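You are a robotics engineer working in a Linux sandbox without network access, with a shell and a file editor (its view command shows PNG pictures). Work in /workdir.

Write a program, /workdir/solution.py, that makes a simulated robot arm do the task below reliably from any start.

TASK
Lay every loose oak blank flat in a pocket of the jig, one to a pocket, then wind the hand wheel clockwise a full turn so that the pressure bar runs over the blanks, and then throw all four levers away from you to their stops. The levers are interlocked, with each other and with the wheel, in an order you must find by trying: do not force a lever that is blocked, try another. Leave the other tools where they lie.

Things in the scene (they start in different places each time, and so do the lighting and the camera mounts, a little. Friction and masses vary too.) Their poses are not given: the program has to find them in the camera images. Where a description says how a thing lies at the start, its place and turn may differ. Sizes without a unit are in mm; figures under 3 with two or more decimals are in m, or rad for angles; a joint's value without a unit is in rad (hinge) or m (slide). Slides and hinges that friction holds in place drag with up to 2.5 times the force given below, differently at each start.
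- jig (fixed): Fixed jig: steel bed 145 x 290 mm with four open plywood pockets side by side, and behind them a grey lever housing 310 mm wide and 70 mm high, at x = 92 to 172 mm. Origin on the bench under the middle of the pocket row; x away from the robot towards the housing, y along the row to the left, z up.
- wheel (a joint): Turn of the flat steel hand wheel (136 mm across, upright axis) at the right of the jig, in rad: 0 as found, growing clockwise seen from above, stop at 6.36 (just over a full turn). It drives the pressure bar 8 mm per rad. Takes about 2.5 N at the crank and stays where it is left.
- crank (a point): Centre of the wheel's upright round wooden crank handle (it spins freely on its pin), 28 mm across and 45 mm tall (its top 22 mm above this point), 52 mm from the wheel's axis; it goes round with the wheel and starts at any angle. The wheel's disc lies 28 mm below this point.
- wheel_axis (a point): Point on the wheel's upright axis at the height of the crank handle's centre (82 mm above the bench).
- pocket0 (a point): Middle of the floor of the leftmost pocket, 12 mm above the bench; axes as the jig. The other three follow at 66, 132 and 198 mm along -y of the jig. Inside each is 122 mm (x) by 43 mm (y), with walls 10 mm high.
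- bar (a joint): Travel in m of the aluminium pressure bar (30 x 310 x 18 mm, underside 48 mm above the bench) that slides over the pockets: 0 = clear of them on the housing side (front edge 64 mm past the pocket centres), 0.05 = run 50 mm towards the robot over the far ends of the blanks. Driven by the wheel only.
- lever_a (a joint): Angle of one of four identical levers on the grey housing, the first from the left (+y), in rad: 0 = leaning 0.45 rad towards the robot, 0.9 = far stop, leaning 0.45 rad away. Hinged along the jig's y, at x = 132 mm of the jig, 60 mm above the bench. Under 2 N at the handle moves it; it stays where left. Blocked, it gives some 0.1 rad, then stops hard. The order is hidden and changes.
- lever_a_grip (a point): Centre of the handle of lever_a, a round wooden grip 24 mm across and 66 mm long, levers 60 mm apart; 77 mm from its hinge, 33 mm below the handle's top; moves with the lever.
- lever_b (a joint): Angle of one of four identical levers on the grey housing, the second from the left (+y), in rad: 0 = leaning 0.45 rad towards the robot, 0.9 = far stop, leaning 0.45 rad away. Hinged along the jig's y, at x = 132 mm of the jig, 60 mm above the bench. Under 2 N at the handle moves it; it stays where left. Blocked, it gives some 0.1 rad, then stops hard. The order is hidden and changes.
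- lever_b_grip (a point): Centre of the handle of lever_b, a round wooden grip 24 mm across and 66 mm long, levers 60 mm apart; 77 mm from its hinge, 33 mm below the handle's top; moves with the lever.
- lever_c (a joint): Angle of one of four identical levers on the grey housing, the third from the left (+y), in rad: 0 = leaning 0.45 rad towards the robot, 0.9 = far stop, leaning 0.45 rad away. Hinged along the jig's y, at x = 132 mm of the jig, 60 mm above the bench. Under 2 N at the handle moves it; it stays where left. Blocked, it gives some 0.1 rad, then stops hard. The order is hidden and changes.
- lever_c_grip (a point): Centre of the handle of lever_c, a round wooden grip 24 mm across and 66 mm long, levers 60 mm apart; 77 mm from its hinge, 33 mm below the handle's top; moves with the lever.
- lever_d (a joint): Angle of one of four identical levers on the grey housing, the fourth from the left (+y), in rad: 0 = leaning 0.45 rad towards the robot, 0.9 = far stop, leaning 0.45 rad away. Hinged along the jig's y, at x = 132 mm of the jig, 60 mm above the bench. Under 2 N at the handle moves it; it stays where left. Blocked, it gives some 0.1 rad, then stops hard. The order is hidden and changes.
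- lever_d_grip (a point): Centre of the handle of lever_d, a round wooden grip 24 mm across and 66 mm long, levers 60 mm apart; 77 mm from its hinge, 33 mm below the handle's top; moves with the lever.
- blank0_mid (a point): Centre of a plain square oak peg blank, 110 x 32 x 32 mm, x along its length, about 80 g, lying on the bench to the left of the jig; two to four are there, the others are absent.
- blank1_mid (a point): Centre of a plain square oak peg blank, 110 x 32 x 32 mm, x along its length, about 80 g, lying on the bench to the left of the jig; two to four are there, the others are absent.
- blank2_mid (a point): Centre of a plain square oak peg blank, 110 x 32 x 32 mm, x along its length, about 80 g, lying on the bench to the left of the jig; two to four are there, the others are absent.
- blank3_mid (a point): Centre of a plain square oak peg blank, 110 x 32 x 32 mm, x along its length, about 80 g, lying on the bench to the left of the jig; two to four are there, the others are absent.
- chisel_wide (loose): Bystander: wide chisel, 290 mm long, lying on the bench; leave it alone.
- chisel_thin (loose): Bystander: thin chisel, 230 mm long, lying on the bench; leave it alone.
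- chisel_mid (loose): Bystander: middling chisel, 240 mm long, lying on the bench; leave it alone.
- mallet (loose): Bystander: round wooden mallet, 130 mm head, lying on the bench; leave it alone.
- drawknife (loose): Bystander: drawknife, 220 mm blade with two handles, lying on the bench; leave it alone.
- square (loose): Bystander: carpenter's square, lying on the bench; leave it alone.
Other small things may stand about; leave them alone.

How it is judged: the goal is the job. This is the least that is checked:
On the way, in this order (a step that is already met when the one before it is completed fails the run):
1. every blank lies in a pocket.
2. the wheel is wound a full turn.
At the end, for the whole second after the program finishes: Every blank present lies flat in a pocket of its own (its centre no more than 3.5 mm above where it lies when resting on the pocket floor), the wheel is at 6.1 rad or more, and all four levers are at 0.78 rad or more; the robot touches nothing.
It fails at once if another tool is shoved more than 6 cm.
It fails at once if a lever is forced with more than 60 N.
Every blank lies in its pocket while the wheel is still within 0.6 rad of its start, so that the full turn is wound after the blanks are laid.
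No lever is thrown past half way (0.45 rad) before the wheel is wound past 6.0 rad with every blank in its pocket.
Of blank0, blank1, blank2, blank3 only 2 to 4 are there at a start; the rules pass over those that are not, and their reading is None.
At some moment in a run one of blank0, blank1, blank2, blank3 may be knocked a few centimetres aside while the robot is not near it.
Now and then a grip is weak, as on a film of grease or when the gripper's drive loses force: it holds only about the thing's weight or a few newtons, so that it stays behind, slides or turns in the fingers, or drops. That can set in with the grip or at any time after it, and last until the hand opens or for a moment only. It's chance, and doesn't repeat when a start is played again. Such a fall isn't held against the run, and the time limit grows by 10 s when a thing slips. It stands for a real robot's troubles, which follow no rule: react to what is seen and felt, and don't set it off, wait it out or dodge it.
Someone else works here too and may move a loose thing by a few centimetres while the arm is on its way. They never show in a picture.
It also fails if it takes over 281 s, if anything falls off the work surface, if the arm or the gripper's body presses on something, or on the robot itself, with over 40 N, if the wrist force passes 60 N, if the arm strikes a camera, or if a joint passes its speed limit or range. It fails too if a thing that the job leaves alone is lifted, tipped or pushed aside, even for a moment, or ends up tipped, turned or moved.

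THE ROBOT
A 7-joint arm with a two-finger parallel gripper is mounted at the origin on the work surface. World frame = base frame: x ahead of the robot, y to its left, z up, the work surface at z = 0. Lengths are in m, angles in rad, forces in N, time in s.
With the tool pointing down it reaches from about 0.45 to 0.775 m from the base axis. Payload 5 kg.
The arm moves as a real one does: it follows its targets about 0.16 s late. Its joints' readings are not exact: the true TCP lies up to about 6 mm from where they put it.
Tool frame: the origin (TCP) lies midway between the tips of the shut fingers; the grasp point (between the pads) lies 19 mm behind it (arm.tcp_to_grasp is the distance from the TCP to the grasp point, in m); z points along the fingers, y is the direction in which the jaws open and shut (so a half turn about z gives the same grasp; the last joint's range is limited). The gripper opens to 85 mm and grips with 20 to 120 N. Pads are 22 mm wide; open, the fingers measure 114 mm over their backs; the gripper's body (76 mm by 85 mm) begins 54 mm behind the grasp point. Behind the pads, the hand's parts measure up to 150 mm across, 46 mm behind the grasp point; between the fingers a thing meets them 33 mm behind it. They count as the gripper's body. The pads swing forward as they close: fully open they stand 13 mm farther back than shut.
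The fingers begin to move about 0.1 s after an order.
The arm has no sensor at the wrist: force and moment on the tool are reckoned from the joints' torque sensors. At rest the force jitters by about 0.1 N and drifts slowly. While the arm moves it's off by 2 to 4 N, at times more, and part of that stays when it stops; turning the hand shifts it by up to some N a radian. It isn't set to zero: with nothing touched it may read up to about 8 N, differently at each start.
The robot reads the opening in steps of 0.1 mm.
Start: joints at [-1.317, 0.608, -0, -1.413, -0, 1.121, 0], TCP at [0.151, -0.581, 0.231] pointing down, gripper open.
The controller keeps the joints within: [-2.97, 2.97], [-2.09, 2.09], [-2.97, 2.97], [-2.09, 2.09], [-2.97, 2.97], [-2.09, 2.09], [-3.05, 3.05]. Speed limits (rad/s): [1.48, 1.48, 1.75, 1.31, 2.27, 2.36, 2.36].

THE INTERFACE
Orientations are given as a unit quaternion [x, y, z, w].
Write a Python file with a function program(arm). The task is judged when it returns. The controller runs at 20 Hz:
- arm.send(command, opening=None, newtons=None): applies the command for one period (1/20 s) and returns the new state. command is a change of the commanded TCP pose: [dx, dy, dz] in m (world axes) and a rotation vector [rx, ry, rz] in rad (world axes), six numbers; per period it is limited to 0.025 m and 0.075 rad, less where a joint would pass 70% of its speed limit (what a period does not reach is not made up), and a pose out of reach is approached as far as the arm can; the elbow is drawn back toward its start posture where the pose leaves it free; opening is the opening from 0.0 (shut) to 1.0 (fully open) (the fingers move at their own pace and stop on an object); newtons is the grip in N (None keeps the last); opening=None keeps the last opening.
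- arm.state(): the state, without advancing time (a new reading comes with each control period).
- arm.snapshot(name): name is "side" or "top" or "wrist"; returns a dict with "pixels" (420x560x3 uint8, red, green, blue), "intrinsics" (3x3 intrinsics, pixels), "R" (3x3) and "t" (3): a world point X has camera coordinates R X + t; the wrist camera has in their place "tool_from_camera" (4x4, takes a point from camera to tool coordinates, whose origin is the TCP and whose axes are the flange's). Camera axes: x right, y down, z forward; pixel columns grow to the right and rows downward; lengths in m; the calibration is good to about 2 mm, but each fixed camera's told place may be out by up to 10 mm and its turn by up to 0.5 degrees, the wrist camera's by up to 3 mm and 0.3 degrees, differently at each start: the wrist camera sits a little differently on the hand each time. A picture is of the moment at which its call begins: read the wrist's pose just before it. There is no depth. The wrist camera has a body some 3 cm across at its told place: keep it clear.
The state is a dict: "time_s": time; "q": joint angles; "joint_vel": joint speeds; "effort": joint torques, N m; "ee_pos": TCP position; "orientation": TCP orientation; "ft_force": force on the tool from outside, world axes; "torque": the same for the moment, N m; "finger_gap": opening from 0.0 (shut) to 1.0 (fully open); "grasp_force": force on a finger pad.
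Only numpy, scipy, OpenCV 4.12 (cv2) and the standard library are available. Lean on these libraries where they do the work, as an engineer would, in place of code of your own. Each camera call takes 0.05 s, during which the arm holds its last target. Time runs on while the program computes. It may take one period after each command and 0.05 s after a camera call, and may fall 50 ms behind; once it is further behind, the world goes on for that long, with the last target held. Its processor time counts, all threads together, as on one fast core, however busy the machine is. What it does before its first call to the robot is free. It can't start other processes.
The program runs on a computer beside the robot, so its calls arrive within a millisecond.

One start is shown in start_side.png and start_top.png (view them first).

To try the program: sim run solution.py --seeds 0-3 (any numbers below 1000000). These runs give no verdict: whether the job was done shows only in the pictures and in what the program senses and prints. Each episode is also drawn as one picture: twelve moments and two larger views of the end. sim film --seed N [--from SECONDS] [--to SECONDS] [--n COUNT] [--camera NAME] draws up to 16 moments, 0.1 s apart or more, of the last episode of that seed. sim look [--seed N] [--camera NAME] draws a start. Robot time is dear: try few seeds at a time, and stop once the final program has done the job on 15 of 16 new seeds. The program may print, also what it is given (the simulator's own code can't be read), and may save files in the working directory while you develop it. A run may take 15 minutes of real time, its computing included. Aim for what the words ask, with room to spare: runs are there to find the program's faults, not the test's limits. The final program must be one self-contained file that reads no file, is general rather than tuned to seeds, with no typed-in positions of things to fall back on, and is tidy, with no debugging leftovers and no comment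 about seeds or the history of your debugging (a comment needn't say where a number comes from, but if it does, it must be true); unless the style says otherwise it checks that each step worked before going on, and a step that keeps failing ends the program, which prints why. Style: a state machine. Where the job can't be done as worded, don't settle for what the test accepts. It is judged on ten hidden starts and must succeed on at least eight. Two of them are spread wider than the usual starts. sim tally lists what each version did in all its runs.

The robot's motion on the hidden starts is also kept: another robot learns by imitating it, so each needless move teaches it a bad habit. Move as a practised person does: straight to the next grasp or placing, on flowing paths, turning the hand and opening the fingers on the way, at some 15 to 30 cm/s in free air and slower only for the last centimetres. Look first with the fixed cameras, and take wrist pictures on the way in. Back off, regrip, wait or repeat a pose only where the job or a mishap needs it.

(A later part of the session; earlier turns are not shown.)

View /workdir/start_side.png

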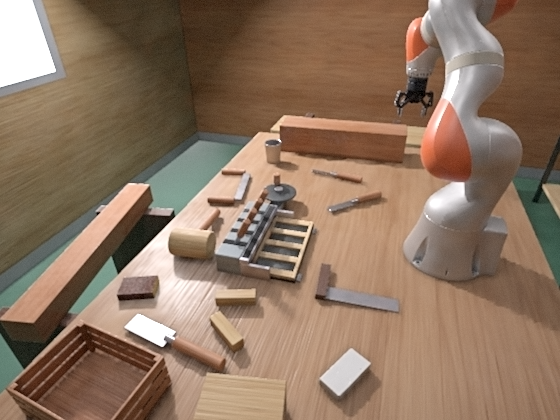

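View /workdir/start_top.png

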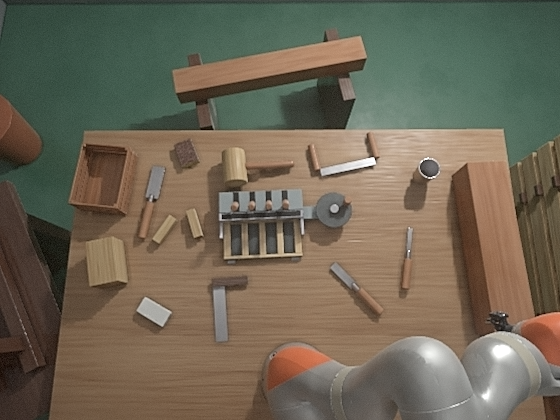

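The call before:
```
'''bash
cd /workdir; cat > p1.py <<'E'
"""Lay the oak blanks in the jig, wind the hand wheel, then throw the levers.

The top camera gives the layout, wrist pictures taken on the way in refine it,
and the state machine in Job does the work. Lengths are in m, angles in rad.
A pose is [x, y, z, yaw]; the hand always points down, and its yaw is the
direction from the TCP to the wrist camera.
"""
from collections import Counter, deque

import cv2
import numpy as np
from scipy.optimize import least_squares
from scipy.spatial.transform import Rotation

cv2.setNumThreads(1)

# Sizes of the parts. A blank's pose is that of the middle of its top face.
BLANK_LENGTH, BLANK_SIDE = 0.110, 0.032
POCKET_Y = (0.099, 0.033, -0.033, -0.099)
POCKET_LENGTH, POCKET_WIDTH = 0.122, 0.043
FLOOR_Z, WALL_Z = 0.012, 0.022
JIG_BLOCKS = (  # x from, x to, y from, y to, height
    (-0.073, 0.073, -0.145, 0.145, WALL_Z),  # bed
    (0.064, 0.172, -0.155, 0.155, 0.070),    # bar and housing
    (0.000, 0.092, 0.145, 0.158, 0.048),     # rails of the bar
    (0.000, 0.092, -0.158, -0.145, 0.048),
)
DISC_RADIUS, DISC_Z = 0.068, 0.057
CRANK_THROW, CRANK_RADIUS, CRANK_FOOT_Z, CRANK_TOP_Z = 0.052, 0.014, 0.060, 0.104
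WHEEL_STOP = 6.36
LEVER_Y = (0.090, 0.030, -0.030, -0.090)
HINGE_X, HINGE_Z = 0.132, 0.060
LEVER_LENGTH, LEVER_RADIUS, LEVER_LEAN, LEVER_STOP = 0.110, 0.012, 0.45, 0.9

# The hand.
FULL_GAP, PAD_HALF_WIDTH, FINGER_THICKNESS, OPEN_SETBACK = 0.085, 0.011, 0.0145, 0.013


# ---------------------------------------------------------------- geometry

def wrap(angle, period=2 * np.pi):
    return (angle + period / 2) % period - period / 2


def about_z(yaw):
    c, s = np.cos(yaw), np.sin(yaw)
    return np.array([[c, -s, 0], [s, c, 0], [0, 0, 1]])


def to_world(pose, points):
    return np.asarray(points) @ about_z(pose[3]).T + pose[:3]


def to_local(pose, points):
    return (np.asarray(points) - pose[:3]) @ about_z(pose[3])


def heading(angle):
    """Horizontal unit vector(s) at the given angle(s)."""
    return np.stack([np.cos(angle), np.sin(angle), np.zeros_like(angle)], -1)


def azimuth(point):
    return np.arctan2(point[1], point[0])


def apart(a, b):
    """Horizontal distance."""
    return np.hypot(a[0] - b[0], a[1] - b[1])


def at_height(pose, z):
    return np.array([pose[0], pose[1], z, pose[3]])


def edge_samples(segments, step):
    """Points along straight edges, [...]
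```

View /workdir/a.png

View /workdir/b.png

```text
0 [0. 0. 0.] 0.56 [ 0.4868 -0.081  -0.     -0.0392] 0.034 0.037
      0 [0.569 0.23  0.032 1.222] sc 0.91 wood 1.00 dy 0.035 dl 0.41 steel 0.14
      1 [0.571 0.333 0.032 0.175] sc 0.90 wood 1.00 dy 0.019 dl 0.45 steel 0.00
      2 [0.53  0.477 0.032 2.531] sc 0.90 wood 1.00 dy 0.028 dl 0.41 steel 0.18
      5 [0.328 0.554 0.032 0.175] sc 0.50 wood 1.00 dy -0.070 dl 0.22 steel 0.85
      7 [0.811 0.177 0.032 0.349] sc 0.38 wood 1.00 dy 0.006 dl 0.29 steel 0.50
      8 [0.354 0.665 0.032 1.658] sc 0.38 wood 1.00 dy 0.017 dl 0.50 steel 0.07
      9 [0.503 0.19  0.032 1.571] sc 0.37 wood 1.00 dy -0.002 dl 0.02 steel 0.38
      10 [0.298 0.203 0.032 1.571] sc 0.37 wood 1.00 dy -0.000 dl 0.00 steel 0.29
      11 [0.558 0.424 0.032 1.571] sc 0.36 wood 1.00 dy 0.000 dl 0.00 steel 0.17
      12 [0.457 0.141 0.032 1.658] sc 0.35 wood 1.00 dy 0.011 dl 0.09 steel 0.56
1 [0. 0. 0.] 0.61 [ 0.4687  0.0403 -0.      0.0783] 0.035 0.049
      0 [0.386 0.295 0.032 2.967] sc 0.93 wood 1.00 dy 0.101 dl 0.44 steel 0.00
      1 [0.495 0.334 0.032 2.443] sc 0.93 wood 1.00 dy 0.057 dl 0.36 steel 0.00
      2 [0.522 0.44  0.032 1.92 ] sc 0.92 wood 1.00 dy 0.099 dl 0.48 steel 0.46
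      9 [0.474 0.254 0.032 1.571] sc 0.42 wood 1.00 dy -0.005 dl 0.01 steel 0.63
      10 [0.754 0.125 0.032 0.087] sc 0.42 wood 1.00 dy 0.056 dl 0.30 steel 0.66
      12 [0.334 0.708 0.032 1.571] sc 0.40 wood 1.00 dy 0.074 dl 0.44 steel 0.36
      13 [0.407 0.204 0.032 1.484] sc 0.39 wood 0.95 dy 0.008 dl 0.13 steel 0.25
      15 [0.327 0.251 0.032 0.   ] sc 0.39 wood 1.00 dy 0.004 dl -0.08 steel 0.22
      16 [0.708 0.03  0.032 1.571] sc 0.38 wood 1.00 dy 0.036 dl 0.03 steel 0.00
      18 [0.412 0.611 0.032 0.175] sc 0.37 wood 1.00 dy -0.019 dl -0.16 steel 0.00
      20 [0.356 0.091 0.032 1.571] sc 0.37 wood 1.00 dy -0.029 dl 0.05 steel 0.01
      22 [0.434 0.694 0.032 0.262] sc 0.36 wood 1.00 dy 0.066 dl 0.34 steel 0.00
      23 [0.382 0.212 0.032 1.571] sc 0.36 wood 1.00 dy 0.001 dl 0.07 steel 0.01
      24 [0.272 0.163 0.032 2.967] sc 0.36 wood 1.00 dy 0.113 dl -0.06 steel 0.56
      25 [0.661 0.083 0.032 1.745] sc 0.36 wood 0.98 dy 0.081 dl 0.01 steel 0.12
2 [0. 0. 0.] 0.55 [ 0.4751 -0.0653 -0.     -0.0724] 0.032 0.041
      0 [0.354 0.37  0.032 0.175] sc 0.93 wood 1.00 dy 0.101 dl 0.50 steel 0.00
      1 [0.596 0.302 0.032 0.175] sc 0.93 wood 1.00 dy 0.111 dl 0.45 steel 0.00
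      2 [0.683 0.218 0.032 1.309] sc 0.92 wood 1.00 dy 0.091 dl 0.49 steel 0.34
      3 [0.396 0.262 0.032 1.222] sc 0.84 wood 1.00 dy 0.072 dl 0.33 steel 0.00
      7 [0.628 0.219 0.032 1.571] sc 0.46 wood 1.00 dy -0.007 dl 0.10 steel 0.40
      9 [0.412 0.451 0.032 0.349] sc 0.44 wood 1.00 dy -0.013 dl 0.24 steel 0.81
      10 [0.846 0.34  0.032 1.571] sc 0.40 wood 1.00 dy 0.007 dl 0.08 steel 0.00
      11 [0.807 0.344 0.032 1.571] sc 0.40 wood 1.00 dy 0.009 dl 0.02 steel 0.00
      12 [0.666 0.663 0.032 3.054] sc 0.40 wood 1.00 dy -0.002 dl 0.27 steel 0.00
      13 [0.807 0.123 0.032 0.   ] sc 0.39 wood 1.00 dy 0.069 dl 0.42 steel 0.46
      14 [0.352 0.288 0.032 1.222] sc 0.39 wood 1.00 dy -0.013 dl 0.04 steel 0.00
      15 [0.773 0.155 0.032 2.182] sc 0.37 wood 1.00 dy 0.063 dl 0.43 steel 0.00
      16 [0.246 0.206 0.032 0.087] sc 0.37 wood 0.84 dy 0.116 dl -0.09 steel 0.00
3 [0. 0. 0.] 0.59 [ 0.4244 -0.0612 -0.      0.0047] 0.029 0.038
      0 [0.369 0.327 0.032 0.785] sc 0.94 wood 1.00 dy 0.117 dl 0.41 steel 0.00
      1 [0.542 0.341 0.032 0.524] sc 0.91 wood 1.00 dy 0.117 dl 0.44 steel 0.00
      6 [0.484 0.555 0.032 1.571] sc 0.43 wood 1.00 dy 0.004 dl 0.03 steel 0.00
      7 [0.371 0.73  0.032 0.175] sc 0.42 wood 1.00 dy 0.095 dl 0.58 steel 0.00
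      8 [0.551 0.411 0.032 0.   ] sc 0.42 wood 1.00 dy 0.019 dl -0.14 steel 0.00
      9 [0.789 0.152 0.032 2.705] sc 0.39 wood 1.00 dy 0.052 dl 0.46 steel 0.26
      10 [0.749 0.659 0.032 3.054] sc 0.36 wood 1.00 dy 0.011 dl -0.00 steel 0.01
      11 [0.34  0.689 0.032 1.745] sc 0.36 wood 1.00 dy 0.084 dl 0.42 steel 0.24
      12 [0.473 0.71  0.032 1.833] sc 0.36 wood 1.00 dy 0.099 dl 0.38 steel 0.17
      13 [0.788 0.36  0.032 1.571] sc 0.35 wood 1.00 dy 0.038 dl 0.05 steel 0.00
      14 [0.424 0.45  0.032 0.175] sc 0.35 wood 0.98 dy -0.032 dl 0.15 steel 0.72
4 [0. 0. 0.] 0.53 [ 0.4385 -0.0733 -0.      0.0631] 0.034 0.041
      0 [0.535 0.152 0.032 0.   ] sc 0.93 wood 1.00 dy 0.063 dl 0.57 steel 0.00
      1 [0.388 0.321 0.032 3.054] sc 0.91 wood 1.00 dy 0.067 dl 0.30 steel 0.26
      2 [0.499 0.333 0.032 1.92 ] sc 0.91 wood 1.00 dy 0.057 dl 0.26 steel 0.00
      3 [0.604 0.301 0.032 1.658] sc 0.90 wood 1.00 dy 0.064 dl 0.24 steel 0.36
      8 [0.583 0.564 0.032 1.571] sc 0.44 wood 1.00 dy 0.006 dl 0.06 steel 0.45
      10 [0.366 0.414 0.032 1.571] sc 0.40 wood 1.00 dy 0.003 dl 0.05 steel 0.00
      11 [0.453 0.11  0.032 3.054] sc 0.40 wood 1.00 dy -0.036 dl -0.38 steel 0.05
      12 [0.343 0.29  0.032 1.396] sc 0.38 wood 1.00 dy 0.019 dl 0.15 steel 0.00
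      13 [0.572 0.109 0.032 0.087] sc 0.38 wood 1.00 dy -0.007 dl -0.45 steel 0.00
      14 [0.342 0.693 0.032 1.745] sc 0.37 wood 1.00 dy 0.057 dl 0.32 steel 0.26
      16 [0.548 0.417 0.032 0.   ] sc 0.37 wood 1.00 dy 0.022 dl -0.08 steel 0.00
      17 [0.373 0.737 0.032 0.175] sc 0.37 wood 1.00 dy 0.061 dl 0.51 steel 0.00
      18 [0.79  0.097 0.032 2.88 ] sc 0.36 wood 1.00 dy 0.051 dl 0.31 steel 0.46
      19 [0.56  0.261 0.032 1.484] sc 0.36 wood 1.00 dy -0.019 dl -0.06 steel 0.10
5 [0. 0. 0.] 0.52 [ 0.4683 -0.0967 -0.     -0.0504] 0.029 0.041
      0 [0.478 0.457 0.032 1.833] sc 0.95 wood 1.00 dy 0.162 dl 0.45 steel 0.00
      1 [0.396 0.245 0.032 2.88 ] sc 0.95 wood 1.00 dy 0.157 dl 0.39 steel 0.00
      2 [0.581 0.273 0.032 2.705] sc 0.93 wood 0.99 dy 0.170 dl 0.46 steel 0.00
      3 [0.381 0.353 0.032 0.611] sc 0.92 wood 1.00 dy 0.157 dl 0.38 steel 0.00
      7 [0.308 0.26  0.032 1.571] sc 0.47 wood 1.00 dy 0.003 dl 0.06 steel 0.34
      8 [0.342 0.693 0.032 1.658] sc 0.43 wood 1.00 dy 0.129 dl 0.32 steel 0.21
      10 [0.488 0.557 0.032 2.967] sc 0.39 wood 1.00 dy 0.006 dl 0.07 steel 0.83
      11 [0.769 0.185 0.032 2.356] sc 0.38 wood 1.00 dy 0.087 dl 0.40 steel 0.00
      12 [0.836 0.178 0.032 0.524] sc 0.37 wood 1.00 dy 0.110 dl 0.35 steel 0.68
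      13 [0.858 0.699 0.032 1.658] sc 0.37 wood 1.00 dy 0.005 dl 0.03 steel 0.43
      14 [0.359 0.296 0.032 1.571] sc 0.37 wood 1.00 dy 0.082 dl 0.11 steel 0.00
      15 [0.433 0.746 0.032 0.087] sc 0.37 wood 1.00 dy 0.147 dl 0.48 steel 0.00
      16 [0.269 0.23  0.032 2.88 ] sc 0.37 wood 1.00 dy 0.053 dl -0.02 steel 0.00
      17 [0.654 0.568 0.032 3.054] sc 0.37 wood 1.00 dy 0.014 dl -0.02 steel 0.00
      18 [0.814 0.637 0.032 3.054] sc 0.36 wood 1.00 dy 0.010 dl 0.11 steel 0.59
6 [0. 0. 0.] 0.47 [ 0.4333 -0.1125 -0.      0.0776] 0.035 0.04
      0 [0.444 0.439 0.032 0.349] sc 0.92 wood 1.00 dy 0.082 dl 0.42 steel 0.00
      1 [0.511 0.325 0.032 1.047] sc 0.91 wood 1.00 dy 0.081 dl 0.39 steel 0.00
      2 [0.458 0.219 0.032 1.047] sc 0.89 wood 1.00 dy 0.076 dl 0.35 steel 0.00
      5 [0.402 0.498 0.032 0.349] sc 0.54 wood 1.00 dy 0.008 dl 0.52 steel 0.85
      6 [0.778 0.641 0.032 0.   ] sc 0.43 wood 1.00 dy -0.002 dl 0.25 steel 0.30
      7 [0.342 0.693 0.032 1.745] sc 0.43 wood 1.00 dy 0.091 dl 0.69 steel 0.31
      8 [0.756 0.173 0.032 0.087] sc 0.41 wood 1.00 dy 0.044 dl 0.29 steel 0.02
      10 [0.364 0.735 0.032 0.175] sc 0.40 wood 1.00 dy 0.091 dl 0.65 steel 0.00
      11 [0.658 0.654 0.032 3.054] sc 0.40 wood 1.00 dy -0.006 dl 0.19 steel 0.00
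      12 [0.486 0.498 0.032 2.793] sc 0.39 wood 1.00 dy 0.009 dl 0.04 steel 0.00
      14 [0.782 0.127 0.032 0.262] sc 0.37 wood 0.97 dy 0.045 dl 0.35 steel 0.19
      15 [0.215 0.192 0.032 2.967] sc 0.36 wood 1.00 dy 0.083 dl -0.08 steel 0.00
      16 [ 0.753 -0.012  0.032  1.571] sc 0.35 wood 1.00 dy 0.004 dl 0.06 steel 0.03
7 [0. 0. 0.] 0.58 [ 0.4981 -0.0308 -0.     -0.0527] 0.036 0.043
      0 [0.56  0.229 0.032 1.484] sc 0.94 wood 1.00 dy 0.101 dl 0.21 steel 0.41
      1 [0.339 0.357 0.032 0.262] sc 0.91 wood 1.00 dy 0.120 dl 0.30 steel 0.00
      6 [0.471 0.564 0.032 1.571] sc 0.44 wood 1.00 dy 0.003 dl 0.03 steel 0.06
      7 [0.374 0.731 0.032 0.175] sc 0.43 wood 1.00 dy 0.116 dl 0.61 steel 0.00
      8 [0.797 0.121 0.032 2.88 ] sc 0.41 wood 0.99 dy 0.096 dl 0.43 steel 0.39
      9 [0.342 0.693 0.032 1.745] sc 0.40 wood 1.00 dy 0.115 dl 0.38 steel 0.17
      10 [0.75  0.669 0.032 3.054] sc 0.39 wood 1.00 dy 0.003 dl -0.07 steel 0.01
      11 [0.292 0.299 0.032 0.   ] sc 0.39 wood 1.00 dy 0.005 dl -0.01 steel 0.06
      12 [ 0.709 -0.012  0.032  1.134] sc 0.38 wood 0.99 dy 0.015 dl 0.05 steel 0.94
      13 [0.586 0.142 0.032 0.   ] sc 0.38 wood 1.00 dy -0.004 dl -0.17 steel 0.00
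      15 [0.246 0.216 0.032 2.967] sc 0.37 wood 1.00 dy 0.100 dl -0.05 steel 0.00
      16 [0.868 0.238 0.032 1.571] sc 0.37 wood 1.00 dy 0.004 dl 0.04 steel 0.00
      17 [0.708 0.115 0.032 2.356] sc 0.37 wood 1.00 dy -0.002 dl -0.03 steel 0.00
      19 [0.795 0.327 0.032 1.396] sc 0.37 wood 1.00 dy 0.006 dl 0.09 steel 0.02
      20 [0.476 0.711 0.032 1.833] sc 0.35 wood 1.00 dy 0.096 dl 0.35 steel 0.04
8 [0. 0. 0.] 0.54 [ 0.4454 -0.063  -0.      0.0552] 0.031 0.041
      0 [0.42  0.27  0.032 2.793] sc 0.94 wood 1.00 dy 0.037 dl 0.44 steel 0.00
      1 [0.561 0.276 0.032 1.571] sc 0.90 wood 1.00 dy 0.047 dl 0.41 steel 0.33
      2 [0.665 0.252 0.032 1.222] sc 0.86 wood 1.00 dy 0.041 dl 0.42 steel 0.18
      6 [0.395 0.408 0.032 0.262] sc 0.44 wood 1.00 dy -0.045 dl 0.29 steel 0.89
      7 [0.378 0.358 0.032 0.175] sc 0.41 wood 1.00 dy 0.010 dl 0.05 steel 0.00
      9 [0.609 0.68  0.032 1.571] sc 0.41 wood 1.00 dy -0.045 dl -0.07 steel 0.31
      10 [0.452 0.216 0.032 1.571] sc 0.41 wood 1.00 dy 0.003 dl 0.01 steel 0.33
      11 [0.545 0.392 0.032 0.   ] sc 0.39 wood 1.00 dy 0.013 dl -0.05 steel 0.00
      12 [0.836 0.305 0.032 1.571] sc 0.38 wood 1.00 dy 0.005 dl 0.09 steel 0.01
      13 [0.266 0.184 0.032 1.571] sc 0.37 wood 1.00 dy 0.006 dl 0.04 steel 0.27
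      14 [0.656 0.647 0.032 2.967] sc 0.37 wood 1.00 dy -0.014 dl 0.28 steel 0.00
      15 [0.801 0.635 0.032 0.   ] sc 0.37 wood 1.00 dy -0.029 dl 0.27 steel 0.45
      16 [0.388 0.633 0.032 0.175] sc 0.37 wood 1.00 dy 0.033 dl 0.38 steel 0.00
      17 [0.516 0.245 0.032 1.658] sc 0.36 wood 1.00 dy -0.007 dl 0.02 steel 0.33
      18 [0.343 0.689 0.032 1.745] sc 0.35 wood 1.00 dy 0.030 dl 0.50 steel 0.20
9 [0. 0. 0.] 0.52 [ 0.5095 -0.0863 -0.     -0.0323] 0.031 0.039
      0 [0.631 0.157 0.032 1.833] sc 0.93 wood 1.00 dy 0.040 dl 0.35 steel 0.80
      1 [0.622 0.278 0.032 1.484] sc 0.92 wood 1.00 dy 0.039 dl 0.21 steel 0.00
      2 [0.495 0.291 0.032 2.356] sc 0.90 wood 1.00 dy 0.049 dl 0.28 steel 0.00
      3 [0.568 0.426 0.032 0.873] sc 0.74 wood 1.00 dy 0.035 dl 0.20 steel 0.00
      7 [0.622 0.564 0.032 1.484] sc 0.44 wood 1.00 dy 0.008 dl 0.05 steel 0.00
      9 [0.378 0.552 0.032 1.571] sc 0.40 wood 1.00 dy 0.002 dl 0.05 steel 0.00
      10 [0.308 0.148 0.032 1.571] sc 0.39 wood 1.00 dy -0.000 dl 0.02 steel 0.34
      11 [0.277 0.198 0.032 2.88 ] sc 0.36 wood 1.00 dy 0.144 dl -0.04 steel 0.00
      12 [0.821 0.646 0.032 3.054] sc 0.36 wood 1.00 dy -0.012 dl 0.15 steel 0.56
      13 [0.455 0.423 0.032 1.658] sc 0.35 wood 1.00 dy 0.011 dl 0.06 steel 0.00
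      14 [0.858 0.084 0.032 0.   ] sc 0.35 wood 1.00 dy 0.029 dl 0.30 steel 0.87
10 [0. 0. 0.] 0.49 [ 0.4356 -0.0971 -0.      0.06  ] 0.029 0.037
      0 [0.509 0.264 0.032 2.356] sc 0.93 wood 1.00 dy 0.104 dl 0.36 steel 0.00
      1 [0.362 0.291 0.032 1.309] sc 0.90 wood 1.00 dy 0.106 dl 0.37 steel 0.00
      4 [0.442 0.529 0.032 3.054] sc 0.53 wood 1.00 dy -0.044 dl 0.25 steel 0.88
      6 [ 0.794 -0.002  0.032  1.571] sc 0.40 wood 1.00 dy -0.030 dl 0.07 steel 0.00
      7 [0.823 0.144 0.032 2.88 ] sc 0.40 wood 1.00 dy 0.090 dl 0.41 steel 0.73
      8 [0.407 0.59  0.032 0.   ] sc 0.39 wood 1.00 dy 0.001 dl 0.10 steel 0.00
      9 [0.663 0.676 0.032 3.054] sc 0.38 wood 1.00 dy 0.007 dl 0.06 steel 0.00
      10 [0.369 0.743 0.032 0.087] sc 0.37 wood 1.00 dy 0.084 dl 0.54 steel 0.00
      11 [0.535 0.196 0.032 1.484] sc 0.36 wood 1.00 dy 0.006 dl 0.05 steel 0.41
      12 [0.386 0.645 0.032 0.175] sc 0.36 wood 1.00 dy 0.075 dl 0.29 steel 0.00
      13 [0.188 0.425 0.032 0.175] sc 0.36 wood 1.00 dy 0.004 dl -0.01 steel 0.00
      14 [0.599 0.12  0.032 1.571] sc 0.35 wood 1.00 dy -0.001 dl -0.02 steel 0.92
      15 [0.599 0.605 0.032 1.484] sc 0.35 wood 1.00 dy 0.007 dl 0.05 steel 0.39
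11 [0. 0. 0.] 0.55 [ 0.4379 -0.0608 -0.      0.0623] 0.031 0.04
      0 [0.591 0.21  0.032 2.356] sc 0.91 wood 1.00 dy 0.053 dl 0.60 steel 0.00
      1 [0.391 0.318 0.032 0.785] sc 0.91 wood 1.00 dy 0.026 dl 0.32 steel 0.33
      2 [0.595 0.314 0.032 2.356] sc 0.87 wood 1.00 dy 0.031 dl 0.51 steel 0.00
      3 [0.504 0.439 0.032 2.443] sc 0.84 wood 1.00 dy 0.033 dl 0.39 steel 0.19
      7 [0.595 0.262 0.032 0.698] sc 0.47 wood 1.00 dy 0.019 dl 0.27 steel 0.00
      9 [0.469 0.604 0.032 0.349] sc 0.41 wood 1.00 dy -0.010 dl -0.27 steel 0.00
      10 [0.76  0.102 0.032 2.793] sc 0.41 wood 1.00 dy 0.029 dl 0.40 steel 0.12
      11 [0.378 0.58  0.032 0.   ] sc 0.40 wood 1.00 dy -0.004 dl 0.02 steel 0.31
      14 [0.241 0.193 0.032 0.   ] sc 0.37 wood 1.00 dy 0.112 dl -0.08 steel 0.00
      15 [0.368 0.635 0.032 0.175] sc 0.36 wood 1.00 dy 0.031 dl 0.33 steel 0.00
      16 [0.9   0.42  0.032 1.571] sc 0.35 wood 1.00 dy 0.019 dl 0.52 steel 0.00
      17 [0.375 0.12  0.032 0.   ] sc 0.35 wood 1.00 dy 0.001 dl 0.02 steel 0.00
12 [0. 0. 0.] 0.54 [ 0.5507  0.0673 -0.      0.0687] 0.032 0.043
      0 [0.547 0.435 0.032 1.833] sc 0.85 wood 1.00 dy 0.065 dl 0.27 steel 0.44
      1 [0.379 0.36  0.032 0.873] sc 0.83 wood 1.00 dy 0.045 dl 0.17 steel 0.46
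      2 [0.609 0.329 0.032 2.182] sc 0.81 wood 1.00 dy 0.037 dl 0.24 steel 0.61
      10 [0.672 0.666 0.032 3.054] sc 0.42 wood 1.00 dy -0.021 dl -0.02 steel 0.00
      11 [0.318 0.28  0.032 0.   ] sc 0.39 wood 1.00 dy 0.006 dl 0.05 steel 0.67
      12 [0.241 0.21  0.032 2.967] sc 0.38 wood 1.00 dy 0.126 dl 0.01 steel 0.00
      13 [0.753 0.075 0.032 1.571] sc 0.38 wood 1.00 dy 0.189 dl 0.03 steel 0.05
      14 [0.26  0.168 0.032 1.571] sc 0.37 wood 1.00 dy 0.009 dl 0.15 steel 0.27
      17 [0.672 0.296 0.032 0.175] sc 0.35 wood 1.00 dy 0.003 dl 0.21 steel 0.00
13 [0. 0. 0.] 0.54 [ 0.5244  0.0649 -0.      0.059 ] 0.031 0.047
      0 [0.55  0.339 0.032 3.054] sc 0.92 wood 1.00 dy 0.070 dl 0.36 steel 0.00
      1 [0.667 0.313 0.032 3.054] sc 0.90 wood 1.00 dy 0.075 dl 0.53 steel 0.00
      2 [0.411 0.443 0.032 0.436] sc 0.89 wood 1.00 dy 0.028 dl 0.25 steel 0.00
      11 [0.631 0.616 0.032 2.967] sc 0.41 wood 0.97 dy -0.000 dl 0.01 steel 0.00
      12 [0.849 0.123 0.032 0.   ] sc 0.40 wood 1.00 dy 0.032 dl 0.22 steel 0.71
      13 [0.466 0.528 0.032 0.349] sc 0.38 wood 1.00 dy -0.066 dl 0.04 steel 1.00
      14 [0.64  0.285 0.032 1.833] sc 0.38 wood 1.00 dy 0.007 dl -0.04 steel 0.94
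      16 [0.359 0.678 0.032 1.658] sc 0.38 wood 1.00 dy 0.049 dl 0.47 steel 0.04
      18 [ 0.35  -0.008  0.032  1.571] sc 0.36 wood 1.00 dy 0.007 dl 0.04 steel 0.19
< truncated lines 190-471 >
...dy -0.002 dl 0.24 steel 1.00
      11 [0.529 0.318 0.032 1.571] sc 0.46 wood 1.00 dy 0.012 dl 0.08 steel 0.47
      14 [0.606 0.636 0.032 1.047] sc 0.43 wood 1.00 dy -0.003 dl 0.05 steel 0.67
      15 [0.485 0.477 0.032 1.484] sc 0.42 wood 1.00 dy 0.004 dl 0.08 steel 0.00
      16 [0.84  0.343 0.032 1.484] sc 0.42 wood 1.00 dy 0.009 dl 0.09 steel 0.00
      17 [0.559 0.374 0.032 0.698] sc 0.41 wood 0.99 dy 0.094 dl 0.19 steel 0.00
      19 [0.786 0.649 0.032 3.054] sc 0.40 wood 1.00 dy 0.011 dl 0.28 steel 0.33
      20 [0.393 0.382 0.032 0.873] sc 0.40 wood 0.98 dy 0.004 dl 0.01 steel 0.14
      22 [0.833 0.139 0.032 0.   ] sc 0.38 wood 1.00 dy 0.070 dl 0.28 steel 0.72
      23 [0.343 0.667 0.032 1.571] sc 0.36 wood 1.00 dy 0.105 dl 0.32 steel 0.01
36 [0. 0. 0.] 0.57 [ 0.4901 -0.0624 -0.     -0.0484] 0.027 0.035
      0 [0.411 0.232 0.032 1.396] sc 0.93 wood 1.00 dy 0.128 dl 0.31 steel 0.00
      1 [0.548 0.33  0.032 0.349] sc 0.90 wood 1.00 dy 0.117 dl 0.29 steel 0.01
      5 [0.808 0.124 0.032 2.967] sc 0.45 wood 1.00 dy 0.098 dl 0.32 steel 0.57
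      7 [0.377 0.635 0.032 0.262] sc 0.43 wood 1.00 dy 0.097 dl 0.31 steel 0.00
      8 [0.833 0.324 0.032 1.571] sc 0.41 wood 1.00 dy 0.002 dl 0.07 steel 0.02
      10 [0.485 0.41  0.032 1.658] sc 0.39 wood 1.00 dy 0.003 dl 0.03 steel 0.06
      11 [0.364 0.735 0.032 0.175] sc 0.36 wood 1.00 dy 0.099 dl 0.33 steel 0.00
      12 [0.289 0.126 0.032 1.571] sc 0.36 wood 1.00 dy 0.002 dl -0.03 steel 0.33
37 [0. 0. 0.] 0.55 [ 0.5374  0.0311 -0.      0.0495] 0.027 0.043
      0 [0.667 0.262 0.032 2.705] sc 0.94 wood 1.00 dy 0.122 dl 0.54 steel 0.12
      1 [0.519 0.268 0.032 0.873] sc 0.92 wood 1.00 dy 0.144 dl 0.65 steel 0.00
      9 [0.782 0.379 0.032 1.571] sc 0.43 wood 1.00 dy 0.023 dl -0.01 steel 0.01
      10 [0.728 0.134 0.032 1.396] sc 0.43 wood 0.90 dy 0.011 dl -0.02 steel 0.95
      11 [0.426 0.561 0.032 1.571] sc 0.42 wood 1.00 dy -0.001 dl 0.01 steel 0.00
      12 [0.497 0.2   0.032 1.745] sc 0.41 wood 0.96 dy 0.050 dl 0.06 steel 0.55
      13 [0.392 0.473 0.032 2.967] sc 0.40 wood 1.00 dy 0.008 dl 0.00 steel 0.80
      14 [0.57  0.28  0.032 2.618] sc 0.40 wood 0.99 dy 0.013 dl 0.17 steel 0.02
      15 [0.85  0.171 0.032 0.175] sc 0.39 wood 0.96 dy 0.072 dl 0.30 steel 0.83
      16 [0.832 0.215 0.032 3.054] sc 0.39 wood 1.00 dy 0.016 dl 0.22 steel 0.68
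      17 [0.659 0.663 0.032 2.967] sc 0.39 wood 1.00 dy -0.002 dl 0.14 steel 0.00
      23 [0.344 0.703 0.032 1.658] sc 0.35 wood 1.00 dy 0.087 dl 0.41 steel 0.23
      26 [0.23  0.203 0.032 2.967] sc 0.35 wood 1.00 dy 0.096 dl -0.08 steel 0.00
38 [0. 0. 0.] 0.45 [ 0.4962 -0.0037 -0.      0.0775] 0.027 0.043
      0 [0.573 0.437 0.032 0.087] sc 0.92 wood 1.00 dy 0.111 dl 0.47 steel 0.00
      1 [0.401 0.367 0.032 0.524] sc 0.91 wood 1.00 dy 0.115 dl 0.36 steel 0.38
      2 [0.574 0.259 0.032 2.443] sc 0.89 wood 1.00 dy 0.120 dl 0.54 steel 0.00
      3 [0.519 0.35  0.032 0.175] sc 0.88 wood 1.00 dy 0.079 dl 0.31 steel 0.00
      7 [0.531 0.472 0.032 1.658] sc 0.48 wood 1.00 dy -0.001 dl -0.04 steel 0.00
      9 [0.768 0.174 0.032 2.531] sc 0.45 wood 1.00 dy 0.069 dl 0.42 steel 0.00
      13 [0.353 0.703 0.032 1.658] sc 0.41 wood 1.00 dy 0.090 dl 0.40 steel 0.28
      14 [0.57  0.593 0.032 1.571] sc 0.40 wood 1.00 dy 0.008 dl 0.02 steel 0.29
      15 [0.25  0.36  0.032 1.571] sc 0.39 wood 1.00 dy 0.003 dl 0.03 steel 0.62
      16 [ 0.817 -0.005  0.032  1.571] sc 0.39 wood 1.00 dy -0.032 dl 0.16 steel 0.00
      17 [0.764 0.655 0.032 3.054] sc 0.38 wood 1.00 dy -0.001 dl 0.28 steel 0.03
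      18 [0.481 0.43  0.032 1.571] sc 0.37 wood 1.00 dy -0.006 dl 0.05 steel 0.00
      19 [0.398 0.634 0.032 0.175] sc 0.37 wood 1.00 dy 0.029 dl -0.04 steel 0.00
      20 [0.439 0.603 0.032 1.571] sc 0.36 wood 1.00 dy -0.004 dl 0.03 steel 0.00
      21 [0.152 0.326 0.032 0.262] sc 0.36 wood 0.99 dy 0.009 dl 0.16 steel 0.00
      23 [0.836 0.171 0.032 0.611] sc 0.36 wood 1.00 dy 0.076 dl 0.32 steel 0.41
      24 [0.826 0.209 0.032 0.   ] sc 0.36 wood 1.00 dy 0.111 dl 0.28 steel 0.54
39 [0. 0. 0.] 0.55 [ 0.4602  0.0185 -0.     -0.099 ] 0.027 0.046
      0 [0.629 0.253 0.032 1.047] sc 0.92 wood 0.99 dy 0.075 dl 0.35 steel 0.75
      1 [0.425 0.313 0.032 0.611] sc 0.91 wood 1.00 dy 0.064 dl 0.33 steel 0.03
      2 [0.515 0.432 0.032 1.309] sc 0.87 wood 1.00 dy 0.065 dl 0.33 steel 0.45
      7 [0.615 0.593 0.032 0.   ] sc 0.51 wood 1.00 dy 0.069 dl -0.06 steel 0.00
      9 [0.664 0.65  0.032 3.054] sc 0.46 wood 1.00 dy -0.013 dl 0.31 steel 0.00
      10 [0.436 0.542 0.032 0.   ] sc 0.45 wood 1.00 dy -0.066 dl 0.14 steel 0.90
      11 [0.388 0.582 0.032 0.262] sc 0.44 wood 1.00 dy -0.011 dl -0.15 steel 0.40
      13 [0.481 0.593 0.032 0.   ] sc 0.42 wood 1.00 dy 0.012 dl -0.05 steel 0.00
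      14 [0.604 0.626 0.032 1.134] sc 0.42 wood 1.00 dy -0.032 dl 0.07 steel 0.46
      16 [0.373 0.737 0.032 0.175] sc 0.40 wood 1.00 dy 0.044 dl 0.45 steel 0.00
      17 [0.343 0.689 0.032 1.745] sc 0.39 wood 1.00 dy 0.045 dl 0.31 steel 0.21
      18 [0.812 0.168 0.032 0.175] sc 0.39 wood 1.00 dy 0.045 dl 0.24 steel 0.57
      19 [0.762 0.75  0.032 0.   ] sc 0.38 wood 1.00 dy 0.005 dl 0.21 steel 0.17
      20 [0.766 0.641 0.032 3.054] sc 0.38 wood 1.00 dy -0.011 dl 0.28 steel 0.20
      21 [0.805 0.352 0.032 1.745] sc 0.37 wood 1.00 dy 0.012 dl 0.03 steel 0.00
      23 [0.481 0.504 0.032 1.571] sc 0.36 wood 1.00 dy -0.008 dl 0.00 steel 0.00
      24 [0.786 0.208 0.032 0.262] sc 0.36 wood 1.00 dy 0.030 dl 0.39 steel 0.32
      26 [0.455 0.228 0.032 1.571] sc 0.36 wood 1.00 dy -0.003 dl -0.02 steel 0.69
      27 [0.251 0.215 0.032 0.175] sc 0.35 wood 0.99 dy 0.201 dl -0.09 steel 0.00
40 [0. 0. 0.] 0.52 [ 0.4707 -0.0814 -0.      0.0097] 0.027 0.038
      0 [0.487 0.148 0.032 1.396] sc 0.95 wood 1.00 dy 0.105 dl 0.48 steel 0.46
      1 [0.601 0.204 0.032 1.134] sc 0.91 wood 1.00 dy 0.096 dl 0.38 steel 0.20
      2 [0.402 0.216 0.032 0.96 ] sc 0.85 wood 1.00 dy 0.106 dl 0.49 steel 0.00
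      3 [0.476 0.304 0.032 0.96 ] sc 0.77 wood 1.00 dy 0.089 dl 0.36 steel 0.00
      7 [0.378 0.491 0.032 0.175] sc 0.40 wood 1.00 dy -0.071 dl 0.12 steel 0.92
      8 [0.423 0.132 0.032 1.571] sc 0.39 wood 1.00 dy -0.002 dl 0.14 steel 0.52
      10 [0.752 0.113 0.032 2.443] sc 0.37 wood 0.97 dy 0.087 dl 0.68 steel 0.00
      11 [0.359 0.728 0.032 0.175] sc 0.37 wood 1.00 dy 0.075 dl 0.56 steel 0.00
      12 [0.772 0.28  0.032 1.571] sc 0.37 wood 1.00 dy 0.006 dl 0.05 steel 0.01
      13 [0.462 0.701 0.032 1.833] sc 0.37 wood 1.00 dy 0.071 dl 0.32 steel 0.14
      15 [0.807 0.123 0.032 0.   ] sc 0.36 wood 1.00 dy 0.046 dl 0.29 steel 0.73
      16 [0.465 0.433 0.032 1.571] sc 0.36 wood 1.00 dy 0.009 dl 0.04 steel 0.14
      17 [0.545 0.576 0.032 0.175] sc 0.35 wood 1.00 dy 0.005 dl 0.01 steel 0.00
      18 [0.798 0.529 0.032 1.571] sc 0.35 wood 1.00 dy 0.000 dl 0.00 steel 0.00
      19 [0.329 0.679 0.032 1.833] sc 0.35 wood 1.00 dy 0.076 dl 0.60 steel 0.14
41 [0. 0. 0.] 0.5 [ 0.4418 -0.0769 -0.      0.0604] 0.026 0.035
      0 [0.561 0.181 0.032 2.793] sc 0.93 wood 1.00 dy 0.116 dl 0.44 steel 0.00
      1 [0.585 0.303 0.032 0.262] sc 0.92 wood 1.00 dy 0.111 dl 0.35 steel 0.00
      2 [0.43  0.302 0.032 1.658] sc 0.90 wood 1.00 dy 0.080 dl 0.27 steel 0.00
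      3 [0.541 0.407 0.032 1.222] sc 0.89 wood 1.00 dy 0.116 dl 0.39 steel 0.54
      8 [0.653 0.664 0.032 3.054] sc 0.42 wood 1.00 dy -0.012 dl 0.17 steel 0.00
      10 [0.334 0.702 0.032 1.658] sc 0.37 wood 1.00 dy 0.078 dl 0.36 steel 0.30
      11 [0.776 0.152 0.032 2.443] sc 0.36 wood 1.00 dy 0.054 dl 0.34 steel 0.00
42 [0. 0. 0.] 0.49 [ 0.4229 -0.013  -0.      0.064 ] 0.026 0.042
      0 [0.478 0.414 0.032 0.   ] sc 0.92 wood 1.00 dy 0.103 dl 0.36 steel 0.00
      1 [0.521 0.266 0.032 1.92 ] sc 0.91 wood 1.00 dy 0.085 dl 0.37 steel 0.58
      2 [0.601 0.309 0.032 2.007] sc 0.88 wood 1.00 dy 0.091 dl 0.37 steel 0.00
      3 [0.394 0.271 0.032 2.094] sc 0.86 wood 1.00 dy 0.076 dl 0.28 steel 0.26
      11 [0.858 0.164 0.032 0.   ] sc 0.43 wood 1.00 dy 0.034 dl 0.35 steel 0.92
      12 [0.806 0.377 0.032 2.182] sc 0.42 wood 0.97 dy 0.024 dl 0.02 steel 0.00
      13 [0.348 0.694 0.032 1.745] sc 0.42 wood 1.00 dy 0.077 dl 0.34 steel 0.31
      14 [0.513 0.449 0.032 1.571] sc 0.41 wood 1.00 dy 0.016 dl -0.05 steel 0.00
      16 [0.811 0.634 0.032 3.054] sc 0.39 wood 1.00 dy -0.032 dl 0.19 steel 0.54
      17 [0.671 0.65  0.032 3.054] sc 0.38 wood 1.00 dy -0.013 dl 0.12 steel 0.00
      18 [0.824 0.085 0.032 1.396] sc 0.37 wood 1.00 dy -0.055 dl 0.09 steel 0.08
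      19 [0.374 0.731 0.032 0.175] sc 0.36 wood 1.00 dy 0.087 dl 0.33 steel 0.00
      20 [ 0.855 -0.028  0.032  0.   ] sc 0.36 wood 1.00 dy 0.031 dl 0.14 steel 0.91
      21 [0.808 0.196 0.032 2.356] sc 0.36 wood 1.00 dy 0.051 dl 0.34 steel 0.03
      22 [0.862 0.011 0.032 1.571] sc 0.36 wood 1.00 dy 0.011 dl 0.03 steel 0.00
      23 [0.478 0.715 0.032 1.833] sc 0.36 wood 1.00 dy 0.076 dl 0.33 steel 0.33
      24 [0.442 0.328 0.032 1.571] sc 0.36 wood 1.00 dy -0.005 dl 0.06 steel 0.02
43 [0. 0. 0.] 0.55 [ 0.4508 -0.0981  0.      0.068 ] 0.026 0.035
      0 [0.655 0.267 0.032 0.087] sc 0.92 wood 1.00 dy 0.066 dl 0.36 steel 0.00
      1 [0.489 0.305 0.032 1.047] sc 0.92 wood 1.00 dy 0.089 dl 0.46 steel 0.00
      4 [0.476 0.503 0.032 0.262] sc 0.46 wood 1.00 dy -0.061 dl 0.07 steel 1.00
      7 [0.849 0.177 0.032 0.   ] sc 0.39 wood 1.00 dy 0.034 dl 0.48 steel 0.89
      8 [0.653 0.664 0.032 2.967] sc 0.39 wood 1.00 dy -0.008 dl 0.22 steel 0.00
      9 [0.338 0.702 0.032 1.658] sc 0.36 wood 1.00 dy 0.074 dl 0.49 steel 0.28
44 [0. 0. 0.] 0.57 [ 0.4505  0.0666 -0.      0.0488] 0.026 0.043
      0 [0.455 0.329 0.032 0.175] sc 0.94 wood 1.00 dy 0.124 dl 0.48 steel 0.00
      1 [0.539 0.405 0.032 2.618] sc 0.91 wood 1.00 dy 0.129 dl 0.47 steel 0.00
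      7 [0.59  0.463 0.032 0.175] sc 0.45 wood 1.00 dy -0.001 dl -0.22 steel 0.00
      8 [0.472 0.486 0.032 0.087] sc 0.44 wood 1.00 dy 0.021 dl 0.27 steel 1.00
      10 [0.818 0.125 0.032 2.967] sc 0.43 wood 1.00 dy 0.090 dl 0.37 steel 0.56
      12 [0.415 0.288 0.032 1.658] sc 0.42 wood 1.00 dy 0.002 dl 0.01 steel 0.47
      13 [0.815 0.645 0.032 2.967] sc 0.41 wood 1.00 dy 0.014 dl 0.15 steel 0.52
      14 [0.457 0.439 0.032 1.658] sc 0.41 wood 1.00 dy -0.009 dl 0.08 steel 0.00
      16 [0.484 0.296 0.032 1.571] sc 0.39 wood 1.00 dy 0.005 dl 0.18 steel 0.54
      18 [0.669 0.661 0.032 2.967] sc 0.37 wood 1.00 dy 0.011 dl 0.29 steel 0.00
      20 [0.431 0.437 0.032 1.658] sc 0.37 wood 1.00 dy 0.008 dl 0.12 steel 0.00
      21 [0.388 0.244 0.032 0.   ] sc 0.37 wood 1.00 dy -0.003 dl 0.02 steel 0.85
      22 [0.266 0.152 0.032 1.571] sc 0.36 wood 1.00 dy 0.009 dl 0.06 steel 0.27
      24 [0.835 0.34  0.032 1.309] sc 0.36 wood 1.00 dy 0.006 dl 0.09 steel 0.00
      25 [0.792 0.156 0.032 2.269] sc 0.36 wood 1.00 dy 0.073 dl 0.47 steel 0.00
      26 [0.371 0.167 0.032 0.785] sc 0.36 wood 0.83 dy 0.216 dl 0.14 steel 0.00
      27 [0.348 0.696 0.032 1.658] sc 0.35 wood 1.00 dy 0.107 dl 0.29 steel 0.22
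45 [0. 0. 0.] 0.58 [ 0.5097 -0.0866 -0.     -0.0543] 0.027 0.036
      0 [0.634 0.215 0.032 2.007] sc 0.93 wood 1.00 dy 0.130 dl 0.33 steel 0.01
      1 [0.542 0.315 0.032 0.175] sc 0.93 wood 1.00 dy 0.182 dl 0.43 steel 0.00
      4 [0.667 0.647 0.032 3.054] sc 0.46 wood 1.00 dy -0.015 dl 0.29 steel 0.00
      5 [0.396 0.627 0.032 0.175] sc 0.46 wood 1.00 dy 0.140 dl 0.40 steel 0.00
      6 [0.497 0.346 0.032 1.745] sc 0.45 wood 1.00 dy -0.004 dl -0.01 steel 0.00
      7 [0.782 0.15  0.032 2.094] sc 0.41 wood 1.00 dy 0.097 dl 0.82 steel 0.00
      8 [0.577 0.36  0.032 1.571] sc 0.40 wood 1.00 dy 0.008 dl 0.01 steel 0.43
      9 [0.842 0.11  0.032 0.087] sc 0.40 wood 0.98 dy 0.115 dl 0.34 steel 0.75
      11 [0.684 0.119 0.032 1.396] sc 0.38 wood 1.00 dy 0.002 dl 0.06 steel 0.95
      12 [0.506 0.225 0.032 1.571] sc 0.38 wood 1.00 dy -0.001 dl 0.05 steel 0.01
      13 [0.804 0.635 0.032 3.054] sc 0.37 wood 1.00 dy -0.025 dl 0.25 steel 0.42
      14 [0.525 0.393 0.032 0.349] sc 0.37 wood 1.00 dy 0.026 dl -0.04 steel 0.16
      15 [0.353 0.648 0.032 1.571] sc 0.37 wood 1.00 dy 0.123 dl 0.31 steel 0.05
      16 [0.487 0.683 0.032 1.571] sc 0.36 wood 1.00 dy 0.110 dl 0.29 steel 0.32
      19 [0.596 0.555 0.032 1.571] sc 0.36 wood 1.00 dy 0.006 dl 0.04 steel 0.47
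46 [0. 0. 0.] 0.52 [ 0.4686  0.0231 -0.      0.0751] 0.028 0.047
      0 [0.517 0.303 0.032 2.793] sc 0.92 wood 1.00 dy 0.120 dl 0.64 steel 0.00
      1 [0.395 0.36  0.032 1.134] sc 0.90 wood 1.00 dy 0.124 dl 0.37 steel 0.00
      2 [0.54  0.462 0.032 2.88 ] sc 0.89 wood 1.00 dy 0.134 dl 0.67 steel 0.00
      3 [0.54  0.375 0.032 2.618] sc 0.89 wood 1.00 dy 0.124 dl 0.73 steel 0.00
      9 [0.551 0.552 0.032 0.   ] sc 0.46 wood 1.00 dy -0.009 dl 0.43 steel 1.00
      11 [0.597 0.479 0.032 1.047] sc 0.45 wood 1.00 dy 0.011 dl 0.03 steel 0.37
      12 [0.389 0.629 0.032 0.175] sc 0.43 wood 1.00 dy 0.099 dl 0.38 steel 0.00
      14 [0.813 0.633 0.032 2.967] sc 0.41 wood 1.00 dy -0.000 dl 0.18 steel 0.57
      15 [0.656 0.646 0.032 2.88 ] sc 0.41 wood 1.00 dy 0.003 dl 0.28 steel 0.00
      18 [0.463 0.269 0.032 2.967] sc 0.39 wood 1.00 dy 0.003 dl 0.04 steel 0.10
      19 [0.375 0.731 0.032 0.262] sc 0.39 wood 1.00 dy 0.116 dl 0.39 steel 0.00
      20 [0.476 0.71  0.032 1.745] sc 0.39 wood 1.00 dy 0.112 dl 0.37 steel 0.28
      21 [0.343 0.686 0.032 1.745] sc 0.38 wood 1.00 dy 0.114 dl 0.40 steel 0.24
      22 [0.83  0.334 0.032 1.309] sc 0.38 wood 0.99 dy 0.015 dl 0.07 steel 0.01
47 [0. 0. 0.] 0.58 [ 0.5344  0.0628 -0.     -0.0112] 0.025 0.047
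      0 [0.529 0.324 0.032 0.   ] sc 0.92 wood 1.00 dy 0.072 dl 0.60 steel 0.00
      1 [0.43  0.337 0.032 1.571] sc 0.91 wood 1.00 dy 0.071 dl 0.37 steel 0.00
      2 [0.381 0.242 0.032 1.484] sc 0.88 wood 1.00 dy 0.051 dl 0.23 steel 0.00
      9 [0.494 0.286 0.032 1.571] sc 0.47 wood 1.00 dy -0.002 dl 0.20 steel 0.55
      11 [0.666 0.67  0.032 3.054] sc 0.46 wood 1.00 dy -0.018 dl 0.25 steel 0.00
      13 [0.808 0.127 0.032 3.054] sc 0.43 wood 1.00 dy 0.056 dl 0.35 steel 0.77
      14 [0.765 0.661 0.032 3.054] sc 0.42 wood 1.00 dy -0.006 dl 0.31 steel 0.06
      15 [0.331 0.249 0.032 1.484] sc 0.41 wood 1.00 dy 0.003 dl 0.09 steel 0.00
      16 [0.471 0.387 0.032 0.175] sc 0.41 wood 1.00 dy 0.001 dl 0.09 steel 0.00
      17 [0.732 0.096 0.032 2.094] sc 0.40 wood 0.75 dy 0.047 dl -0.00 steel 0.65
      19 [0.462 0.504 0.032 3.054] sc 0.40 wood 1.00 dy -0.082 dl 0.14 steel 1.00
      21 [0.778 0.158 0.032 2.356] sc 0.39 wood 1.00 dy 0.068 dl 0.49 steel 0.07
      23 [0.375 0.385 0.032 1.571] sc 0.38 wood 1.00 dy -0.003 dl 0.02 steel 0.00
      24 [0.462 0.248 0.032 0.   ] sc 0.38 wood 1.00 dy -0.020 dl -0.01 steel 0.00
      26 [0.25  0.251 0.032 1.571] sc 0.36 wood 1.00 dy 0.013 dl 0.05 steel 0.27
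      27 [0.58  0.587 0.032 1.571] sc 0.36 wood 1.00 dy 0.006 dl 0.07 steel 0.40
      28 [0.558 0.241 0.032 1.571] sc 0.35 wood 0.82 dy -0.008 dl -0.08 steel 0.66
[0. 0. 0.] [0. 0. 0.]
```

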